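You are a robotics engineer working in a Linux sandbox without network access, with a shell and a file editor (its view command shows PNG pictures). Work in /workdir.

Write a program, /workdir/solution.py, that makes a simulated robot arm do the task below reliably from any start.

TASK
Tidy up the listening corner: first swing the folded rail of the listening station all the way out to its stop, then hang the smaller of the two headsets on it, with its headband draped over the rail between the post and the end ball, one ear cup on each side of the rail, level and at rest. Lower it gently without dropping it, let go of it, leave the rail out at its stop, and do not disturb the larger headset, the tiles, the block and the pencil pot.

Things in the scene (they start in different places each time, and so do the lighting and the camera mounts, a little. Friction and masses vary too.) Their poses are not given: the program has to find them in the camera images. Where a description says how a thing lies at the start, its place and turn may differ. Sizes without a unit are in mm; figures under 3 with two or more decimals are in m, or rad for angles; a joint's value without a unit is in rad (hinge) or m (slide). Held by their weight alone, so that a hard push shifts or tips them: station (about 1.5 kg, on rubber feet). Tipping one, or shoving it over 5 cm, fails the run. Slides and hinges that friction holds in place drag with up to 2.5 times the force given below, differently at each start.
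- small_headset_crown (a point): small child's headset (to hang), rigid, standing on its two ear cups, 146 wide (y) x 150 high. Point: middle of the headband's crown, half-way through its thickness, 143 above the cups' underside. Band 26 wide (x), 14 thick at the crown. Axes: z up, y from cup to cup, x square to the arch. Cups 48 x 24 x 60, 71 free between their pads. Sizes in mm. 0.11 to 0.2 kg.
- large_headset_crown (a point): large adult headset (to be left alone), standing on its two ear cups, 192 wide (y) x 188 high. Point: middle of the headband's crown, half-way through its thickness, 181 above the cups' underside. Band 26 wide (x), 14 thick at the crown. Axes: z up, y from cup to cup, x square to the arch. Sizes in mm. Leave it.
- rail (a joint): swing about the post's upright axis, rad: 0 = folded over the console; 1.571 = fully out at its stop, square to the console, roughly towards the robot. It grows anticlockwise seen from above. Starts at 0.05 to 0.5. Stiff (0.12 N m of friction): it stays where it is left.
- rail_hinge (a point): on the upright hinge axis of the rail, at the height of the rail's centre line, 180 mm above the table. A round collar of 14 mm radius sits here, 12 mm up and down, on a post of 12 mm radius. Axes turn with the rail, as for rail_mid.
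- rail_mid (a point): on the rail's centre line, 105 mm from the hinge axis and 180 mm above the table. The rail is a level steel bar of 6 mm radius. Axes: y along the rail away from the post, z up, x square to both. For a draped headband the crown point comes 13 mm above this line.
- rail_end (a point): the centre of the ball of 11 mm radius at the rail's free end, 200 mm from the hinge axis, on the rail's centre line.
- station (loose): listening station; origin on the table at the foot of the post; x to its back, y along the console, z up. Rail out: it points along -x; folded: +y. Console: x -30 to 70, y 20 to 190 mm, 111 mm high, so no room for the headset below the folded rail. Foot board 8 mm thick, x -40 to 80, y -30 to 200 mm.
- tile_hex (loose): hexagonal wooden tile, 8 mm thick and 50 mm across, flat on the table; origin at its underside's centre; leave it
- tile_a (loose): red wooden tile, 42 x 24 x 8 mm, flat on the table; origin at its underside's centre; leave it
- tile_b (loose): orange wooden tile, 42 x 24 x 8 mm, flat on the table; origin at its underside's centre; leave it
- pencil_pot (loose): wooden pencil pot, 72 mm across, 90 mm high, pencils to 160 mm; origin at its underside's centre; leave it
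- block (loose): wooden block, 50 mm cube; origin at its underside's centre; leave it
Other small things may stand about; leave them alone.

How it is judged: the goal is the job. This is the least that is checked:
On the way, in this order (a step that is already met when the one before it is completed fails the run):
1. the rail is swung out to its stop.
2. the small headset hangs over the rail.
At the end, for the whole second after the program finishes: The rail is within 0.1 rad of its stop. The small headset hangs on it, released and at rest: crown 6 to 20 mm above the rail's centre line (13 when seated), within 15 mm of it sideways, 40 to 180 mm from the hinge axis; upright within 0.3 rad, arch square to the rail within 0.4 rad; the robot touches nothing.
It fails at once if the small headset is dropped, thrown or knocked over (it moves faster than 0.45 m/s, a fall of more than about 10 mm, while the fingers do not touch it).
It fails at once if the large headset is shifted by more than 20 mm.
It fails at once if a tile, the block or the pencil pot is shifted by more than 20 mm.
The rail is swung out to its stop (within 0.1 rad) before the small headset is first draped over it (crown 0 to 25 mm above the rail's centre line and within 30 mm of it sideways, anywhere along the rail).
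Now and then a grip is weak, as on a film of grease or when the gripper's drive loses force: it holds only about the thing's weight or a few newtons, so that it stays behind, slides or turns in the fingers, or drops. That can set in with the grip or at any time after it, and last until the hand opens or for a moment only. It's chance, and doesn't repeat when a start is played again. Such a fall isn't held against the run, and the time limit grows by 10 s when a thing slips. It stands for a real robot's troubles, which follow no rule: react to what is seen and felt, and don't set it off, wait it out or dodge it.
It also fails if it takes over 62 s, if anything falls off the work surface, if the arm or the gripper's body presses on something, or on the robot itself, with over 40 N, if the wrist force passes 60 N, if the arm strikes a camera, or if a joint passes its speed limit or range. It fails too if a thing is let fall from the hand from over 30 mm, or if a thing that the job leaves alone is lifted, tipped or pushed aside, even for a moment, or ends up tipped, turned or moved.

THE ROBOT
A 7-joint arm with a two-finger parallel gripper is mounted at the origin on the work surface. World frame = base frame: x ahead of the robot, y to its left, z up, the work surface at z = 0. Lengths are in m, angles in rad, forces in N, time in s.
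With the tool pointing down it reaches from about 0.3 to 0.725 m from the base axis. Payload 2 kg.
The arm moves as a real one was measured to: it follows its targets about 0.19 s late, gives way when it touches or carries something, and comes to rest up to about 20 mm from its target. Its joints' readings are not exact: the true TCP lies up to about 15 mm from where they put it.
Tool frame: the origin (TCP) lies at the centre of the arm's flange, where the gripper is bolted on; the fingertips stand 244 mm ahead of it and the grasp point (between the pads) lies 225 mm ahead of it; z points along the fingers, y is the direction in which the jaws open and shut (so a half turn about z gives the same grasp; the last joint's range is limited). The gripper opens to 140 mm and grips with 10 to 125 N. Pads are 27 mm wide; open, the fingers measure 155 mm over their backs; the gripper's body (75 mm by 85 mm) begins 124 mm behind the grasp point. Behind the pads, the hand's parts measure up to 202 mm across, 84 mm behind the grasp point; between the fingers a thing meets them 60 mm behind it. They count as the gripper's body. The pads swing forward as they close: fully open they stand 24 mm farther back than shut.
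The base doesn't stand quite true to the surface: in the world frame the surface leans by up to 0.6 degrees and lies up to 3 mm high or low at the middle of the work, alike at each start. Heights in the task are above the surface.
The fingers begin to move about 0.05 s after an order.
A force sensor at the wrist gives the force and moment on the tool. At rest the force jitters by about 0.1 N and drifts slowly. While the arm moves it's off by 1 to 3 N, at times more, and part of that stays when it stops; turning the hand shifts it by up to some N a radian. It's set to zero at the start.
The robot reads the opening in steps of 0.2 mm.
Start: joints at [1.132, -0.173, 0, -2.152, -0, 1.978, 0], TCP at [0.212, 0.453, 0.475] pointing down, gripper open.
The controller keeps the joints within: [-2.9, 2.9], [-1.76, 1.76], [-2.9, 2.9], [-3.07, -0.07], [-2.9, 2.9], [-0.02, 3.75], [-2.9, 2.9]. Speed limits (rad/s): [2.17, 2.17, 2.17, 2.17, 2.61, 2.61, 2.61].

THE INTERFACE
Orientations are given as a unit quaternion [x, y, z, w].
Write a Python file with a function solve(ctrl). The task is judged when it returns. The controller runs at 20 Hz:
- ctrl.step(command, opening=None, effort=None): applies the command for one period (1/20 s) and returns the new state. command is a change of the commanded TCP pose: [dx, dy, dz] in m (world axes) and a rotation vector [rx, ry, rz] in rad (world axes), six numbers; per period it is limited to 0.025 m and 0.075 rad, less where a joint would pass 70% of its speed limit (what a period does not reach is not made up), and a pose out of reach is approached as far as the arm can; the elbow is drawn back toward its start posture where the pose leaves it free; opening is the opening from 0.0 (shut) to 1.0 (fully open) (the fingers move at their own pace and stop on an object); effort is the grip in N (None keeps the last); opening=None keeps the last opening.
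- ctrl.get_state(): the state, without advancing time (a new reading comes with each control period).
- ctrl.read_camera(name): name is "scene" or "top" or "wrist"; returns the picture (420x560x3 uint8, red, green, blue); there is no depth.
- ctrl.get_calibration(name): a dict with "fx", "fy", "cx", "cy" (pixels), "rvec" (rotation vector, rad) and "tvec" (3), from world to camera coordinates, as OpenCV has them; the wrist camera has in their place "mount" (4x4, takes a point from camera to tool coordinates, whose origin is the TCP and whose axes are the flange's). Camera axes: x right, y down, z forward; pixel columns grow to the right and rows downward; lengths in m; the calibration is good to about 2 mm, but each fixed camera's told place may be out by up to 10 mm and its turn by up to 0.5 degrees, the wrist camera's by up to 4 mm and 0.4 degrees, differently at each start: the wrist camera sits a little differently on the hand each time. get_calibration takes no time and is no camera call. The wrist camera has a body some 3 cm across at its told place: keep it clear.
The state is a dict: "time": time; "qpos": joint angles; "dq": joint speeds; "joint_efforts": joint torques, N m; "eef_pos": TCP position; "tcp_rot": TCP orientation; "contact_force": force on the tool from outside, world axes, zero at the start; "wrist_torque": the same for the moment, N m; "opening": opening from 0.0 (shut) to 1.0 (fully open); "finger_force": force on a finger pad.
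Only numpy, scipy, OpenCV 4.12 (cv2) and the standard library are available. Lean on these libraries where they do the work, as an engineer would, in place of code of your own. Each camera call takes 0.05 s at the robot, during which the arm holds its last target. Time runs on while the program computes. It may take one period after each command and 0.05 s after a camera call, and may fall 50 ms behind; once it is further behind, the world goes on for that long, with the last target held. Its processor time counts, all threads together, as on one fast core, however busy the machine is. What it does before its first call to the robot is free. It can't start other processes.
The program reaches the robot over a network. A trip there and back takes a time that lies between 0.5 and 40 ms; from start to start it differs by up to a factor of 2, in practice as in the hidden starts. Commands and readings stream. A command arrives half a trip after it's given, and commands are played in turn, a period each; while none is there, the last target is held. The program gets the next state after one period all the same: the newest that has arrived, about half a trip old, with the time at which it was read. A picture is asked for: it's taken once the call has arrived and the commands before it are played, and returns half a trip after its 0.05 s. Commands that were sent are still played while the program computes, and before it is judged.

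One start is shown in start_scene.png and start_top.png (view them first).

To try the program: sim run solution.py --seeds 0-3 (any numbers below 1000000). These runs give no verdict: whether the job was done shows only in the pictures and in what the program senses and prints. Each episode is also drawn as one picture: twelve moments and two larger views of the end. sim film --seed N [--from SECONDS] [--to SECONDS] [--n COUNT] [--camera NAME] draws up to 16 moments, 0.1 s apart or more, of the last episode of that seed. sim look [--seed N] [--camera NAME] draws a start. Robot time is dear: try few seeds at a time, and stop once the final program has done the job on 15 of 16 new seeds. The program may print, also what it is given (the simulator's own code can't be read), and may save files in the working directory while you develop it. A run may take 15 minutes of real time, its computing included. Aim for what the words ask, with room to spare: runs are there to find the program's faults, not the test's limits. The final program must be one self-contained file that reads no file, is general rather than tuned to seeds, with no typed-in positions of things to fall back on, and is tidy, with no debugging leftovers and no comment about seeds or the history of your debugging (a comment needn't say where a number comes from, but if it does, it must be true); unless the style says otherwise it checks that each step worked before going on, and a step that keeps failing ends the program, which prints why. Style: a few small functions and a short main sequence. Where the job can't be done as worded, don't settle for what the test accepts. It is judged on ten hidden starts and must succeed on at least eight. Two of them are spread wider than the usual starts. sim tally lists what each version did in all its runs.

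View /workdir/start_scene.png

View /workdir/start_top.png

```bash
cd /workdir; ls -la; sim --help; nproc; python3 -c "import sys,numpy,scipy,cv2;print(sys.version,numpy.__version__,scipy.__version__,cv2.__version__)"
```

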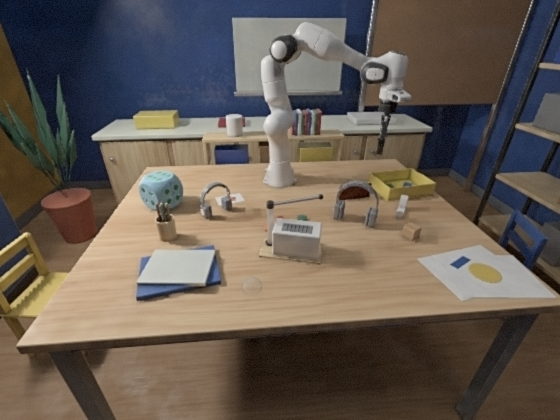

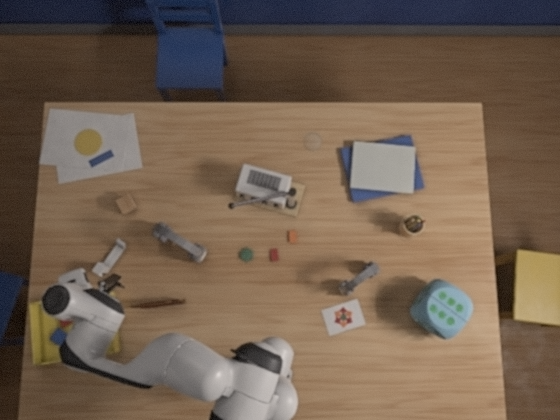

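```text
total 640
drwxr-xr-x  3 agent agent   4096 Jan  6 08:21 .
drwxr-xr-x 23 root  root    4096 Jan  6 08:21 ..
drwxr-xr-x  2 agent agent   4096 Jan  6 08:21 pics
-rw-r--r--  1 agent agent 331066 Jan  1  1970 start_scene.png
-rw-r--r--  1 agent agent 308154 Jan  1  1970 start_top.png
usage: sim [-h] {run,look,film,tally} ...

positional arguments:
  {run,look,film,tally}

options:
  -h, --help            show this help message and exit
4
3.13.15 (main, Aug  5 2026, 12:25:43) [GCC 15.3.0] 2.3.5 1.16.1 4.12.0
```

```bash
cd /workdir; for c in run look film tally; do sim $c --help; done; for s in 1 2 3 4 5 6; do sim look --seed $s --camera top; done; ls pics
```

```text
usage: sim run [-h] [--seeds SEEDS] [--film] program

positional arguments:
  program

options:
  -h, --help     show this help message and exit
  --seeds SEEDS
  --film
usage: sim look [-h] [--seed SEED] [--camera CAMERA]

options:
  -h, --help       show this help message and exit
  --seed SEED
  --camera CAMERA
usage: sim film [-h] [--seed SEED] [--from START] [--to STOP] [--n N]
                [--camera CAMERA]

options:
  -h, --help       show this help message and exit
  --seed SEED
  --from START
  --to STOP
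  --n N
  --camera CAMERA
usage: sim tally [-h] [program]

positional arguments:
  program

options:
  -h, --help  show this help message and exit
picture: /workdir/pics/look_1.png
picture: /workdir/pics/look_2.png
picture: /workdir/pics/look_3.png
picture: /workdir/pics/look_4.png
picture: /workdir/pics/look_5.png
picture: /workdir/pics/look_6.png
look_1.png
look_2.png
look_3.png
look_4.png
look_5.png
look_6.png
```

```bash
cd /workdir; python3 -c "
import cv2,numpy as np
im=[cv2.imread(f'pics/look_{i}.png') for i in range(1,7)]
print(im[0].shape)
cv2.imwrite('m.png',np.vstack([np.hstack(im[:3]),np.hstack(im[3:])]))"
```

View /workdir/m.png

```text
(420, 560, 3)
```

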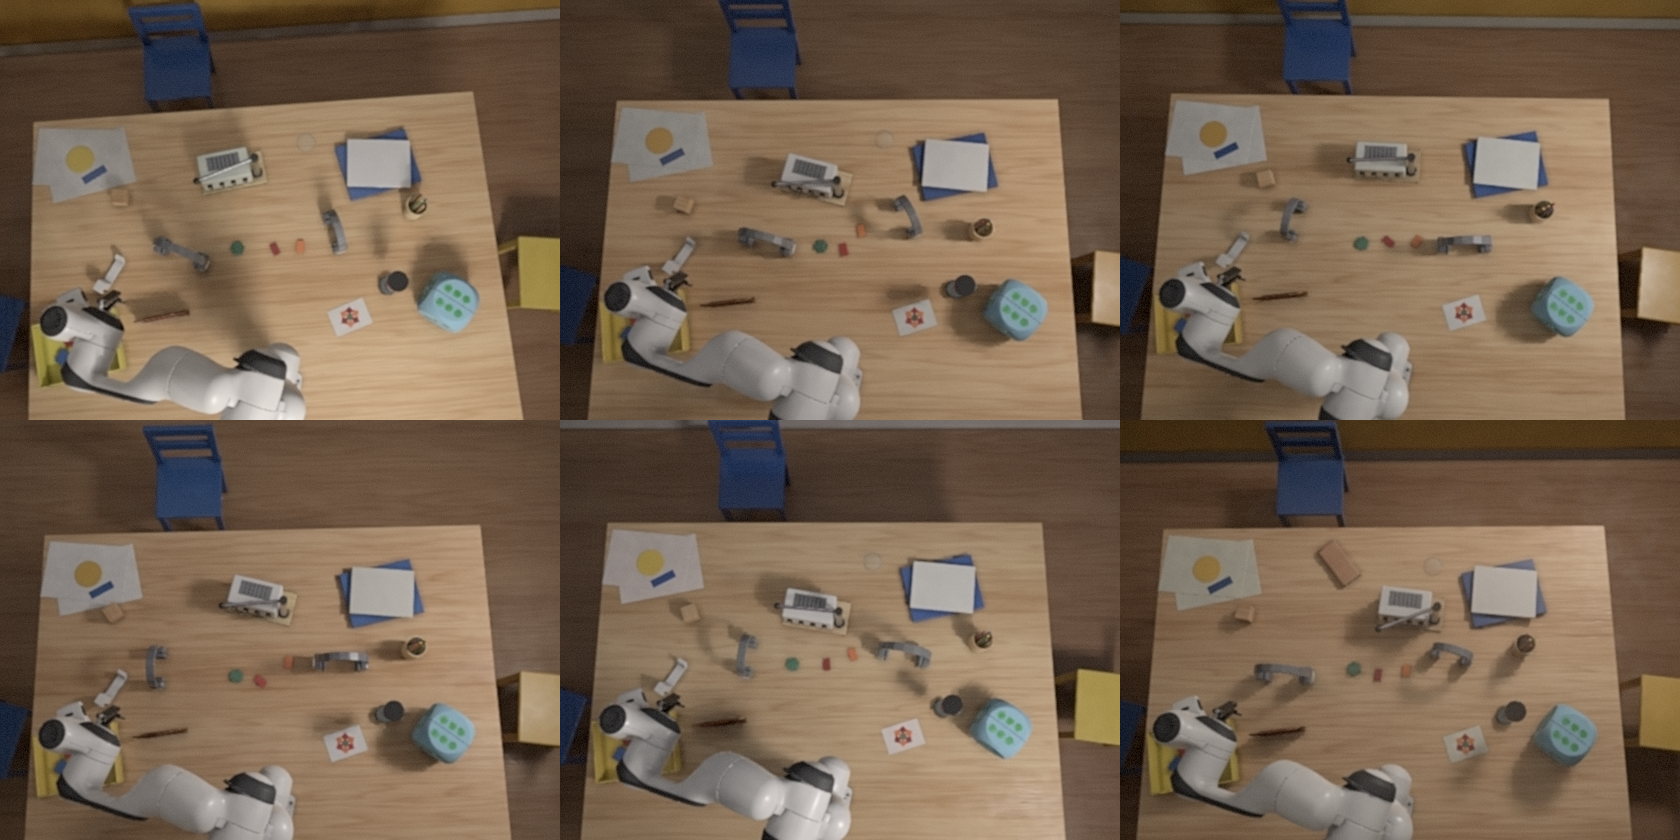

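```bash
cd /workdir; mkdir -p data; cat > probe.py <<'E'
import numpy as np, cv2, pickle, time
from scipy.spatial.transform import Rotation as R
def solve(ctrl):
    s=ctrl.get_state(); print(s)
    cal={n:ctrl.get_calibration(n) for n in ('scene','top','wrist')}; print(cal)
    rec=[]
    def snap(n): rec.append((n,ctrl.read_camera(n),ctrl.get_state()))
    for n in cal: snap(n)
    p=np.array(s['eef_pos']); r=R.from_quat(s['tcp_rot'])
    log=[]
    def go(P,yaw,T=2.0):
        nonlocal p,r
        Q=R.from_euler('z',yaw)*R.from_euler('x',np.pi)
        n=int(T*20); p0,r0=p.copy(),r; dr=(Q*r0.inv()).as_rotvec()
        for i in range(1,n+1):
            u=i/n; u=u*u*(3-2*u)
            pn=p0+(np.array(P)-p0)*u; rn=R.from_rotvec(dr*u)*r0
            st=ctrl.step(np.r_[pn-p,(rn*r.inv()).as_rotvec()]); p,r=pn,rn; log.append((p,r.as_quat(),st))
        for i in range(16): st=ctrl.step(np.zeros(6)); log.append((p,r.as_quat(),st))
        print(P,yaw,np.round(st['eef_pos']-p,4),np.round((R.from_quat(st['tcp_rot'])*r.inv()).as_rotvec(),4),np.round(st['qpos'],2),np.round(st['contact_force'],1))
        for n in cal: snap(n)
    go([.4,.25,.55],0)
    go([.5,0,.55],0)
    go([.4,-.25,.55],0)
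    go([.5,0,.55],np.pi/2,3)
    pickle.dump((cal,rec,log),open(f'data/p{int(time.time()*1000)}.pkl','wb'))
E
sim run probe.py --seeds 1; ls data pics
```

```text
seed 1: ran (14.84 s, 0.05 s of it while the program computed)
  peaks (forces smoothed over 0.04 s; joint_speed as a share of its limit): {'wrist_N': 0.81, 'joint_speed': 0.2}
  printed:
    {'time': 0.0, 'qpos': array([ 1.13200168e+00, -1.70582760e-01,  1.68303898e-06, -2.15260462e+00,
            2.39705406e-06,  1.97841543e+00, -3.81435627e-06]), 'dq': array([-3.16996690e-03, -5.81230669e-05,  3.84096631e-03,  3.38105738e-03,
            2.11631797e-03,  2.80526862e-03,  1.74786466e-03]), 'joint_efforts': array([-1.28860203e-02, -2.64552638e+01, -1.69559308e-01,  2.41744048e+01,
            6.64592029e-01,  2.62001325e+00, -2.80286435e-02]), 'eef_pos': array([0.21252435, 0.45284779, 0.47326048]), 'tcp_rot': array([ 0.84404973,  0.53626188, -0.00152252,  0.00096618]), 'contact_force': array([0., 0., 0.]), 'wrist_torque': array([ 0.0022678 , -0.00518863,  0.00153511]), 'finger_force': 0.0, 'opening': 0.9999428571428571}
    {'scene': {'fx': 301.82515363774155, 'fy': 301.82515363774155, 'cx': 276.69344277231187, 'cy': 207.73579755578763, 'rvec': array([ 1.69207449,  1.51290018, -0.83301646]), 'tvec': array([ 0.01680589, -0.20322301,  1.67626634])}, 'top': {'fx': 556.3854898867373, 'fy': 556.3854898867373, 'cx': 285.1335777974801, 'cy': 213.26623516302394, 'rvec': array([ 2.03040051, -2.19029551,  0.21246822]), 'tvec': array([-0.02498669,  0.53379656,  1.82228822])}, 'wrist': {'fx': 337.3139630497796, 'fy': 337.3139630497796, 'cx': 276.80643086352336, 'cy': 213.646483487852, 'mount': array([[-1.07583252e-04,  9.78606351e-01,  2.05741580e-01,
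            -6.83166771e-02],
           [-9.99999721e-01, -2.57388550e-04,  7.01359676e-04,
             1.47920996e-02],
           [ 7.39310560e-04, -2.05741447e-01,  9.78606106e-01,
             2.05948308e-02],
           [ 0.00000000e+00,  0.00000000e+00,  0.00000000e+00,
             1.00000000e+00]])}}
    [0.4, 0.25, 0.55] 0 [-0.0022 -0.0019 -0.0048] [ 0.0208 -0.0089  0.0223] [ 0.72 -0.3  -0.14 -2.1  -0.03  1.82  0.57] [-2.1  0.2 -0.3]
    [0.5, 0, 0.55] 0 [-0.004   0.0012 -0.0045] [-0.0055 -0.0155 -0.0147] [ 0.28 -0.22 -0.25 -2.02 -0.06  1.82  0.07] [-2.1  0.3  0.2]
    [0.4, -0.25, 0.55] 0 [ 0.0008  0.0008 -0.0005] [-0.0072 -0.0091 -0.0152] [-0.23 -0.3  -0.28 -2.08 -0.09  1.8  -0.47] [-1.8 -0.1  0.3]
    [0.5, 0, 0.55] 1.5707963267948966 [-0.0047 -0.0019 -0.0052] [-0.0071  0.001  -0.0193] [-0.02 -0.21  0.01 -2.01 -0.    1.8  -1.55] [0.6 0.6 0.5]
seed 1 drawn, picture: /workdir/pics/film_1_1.png
1 run
data:
p1799223809833.pkl

pics:
film_1_1.png
look_1.png
look_2.png
look_3.png
look_4.png
look_5.png
look_6.png
```

```bash
cd /workdir; cat > show.py <<'E'
import pickle,sys,cv2,numpy as np,glob
cal,rec,log=pickle.load(open(sorted(glob.glob('data/p*'))[-1],'rb'))
im=[r[1][...,::-1] for r in rec if r[0]=='wrist']+[rec[-3][1][...,::-1]]
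cv2.imwrite('m.png',np.vstack([np.hstack(im[:3]),np.hstack(im[3:])]))
E
python3 show.py
```

View /workdir/m.png

View /workdir/pics/film_1_1.png

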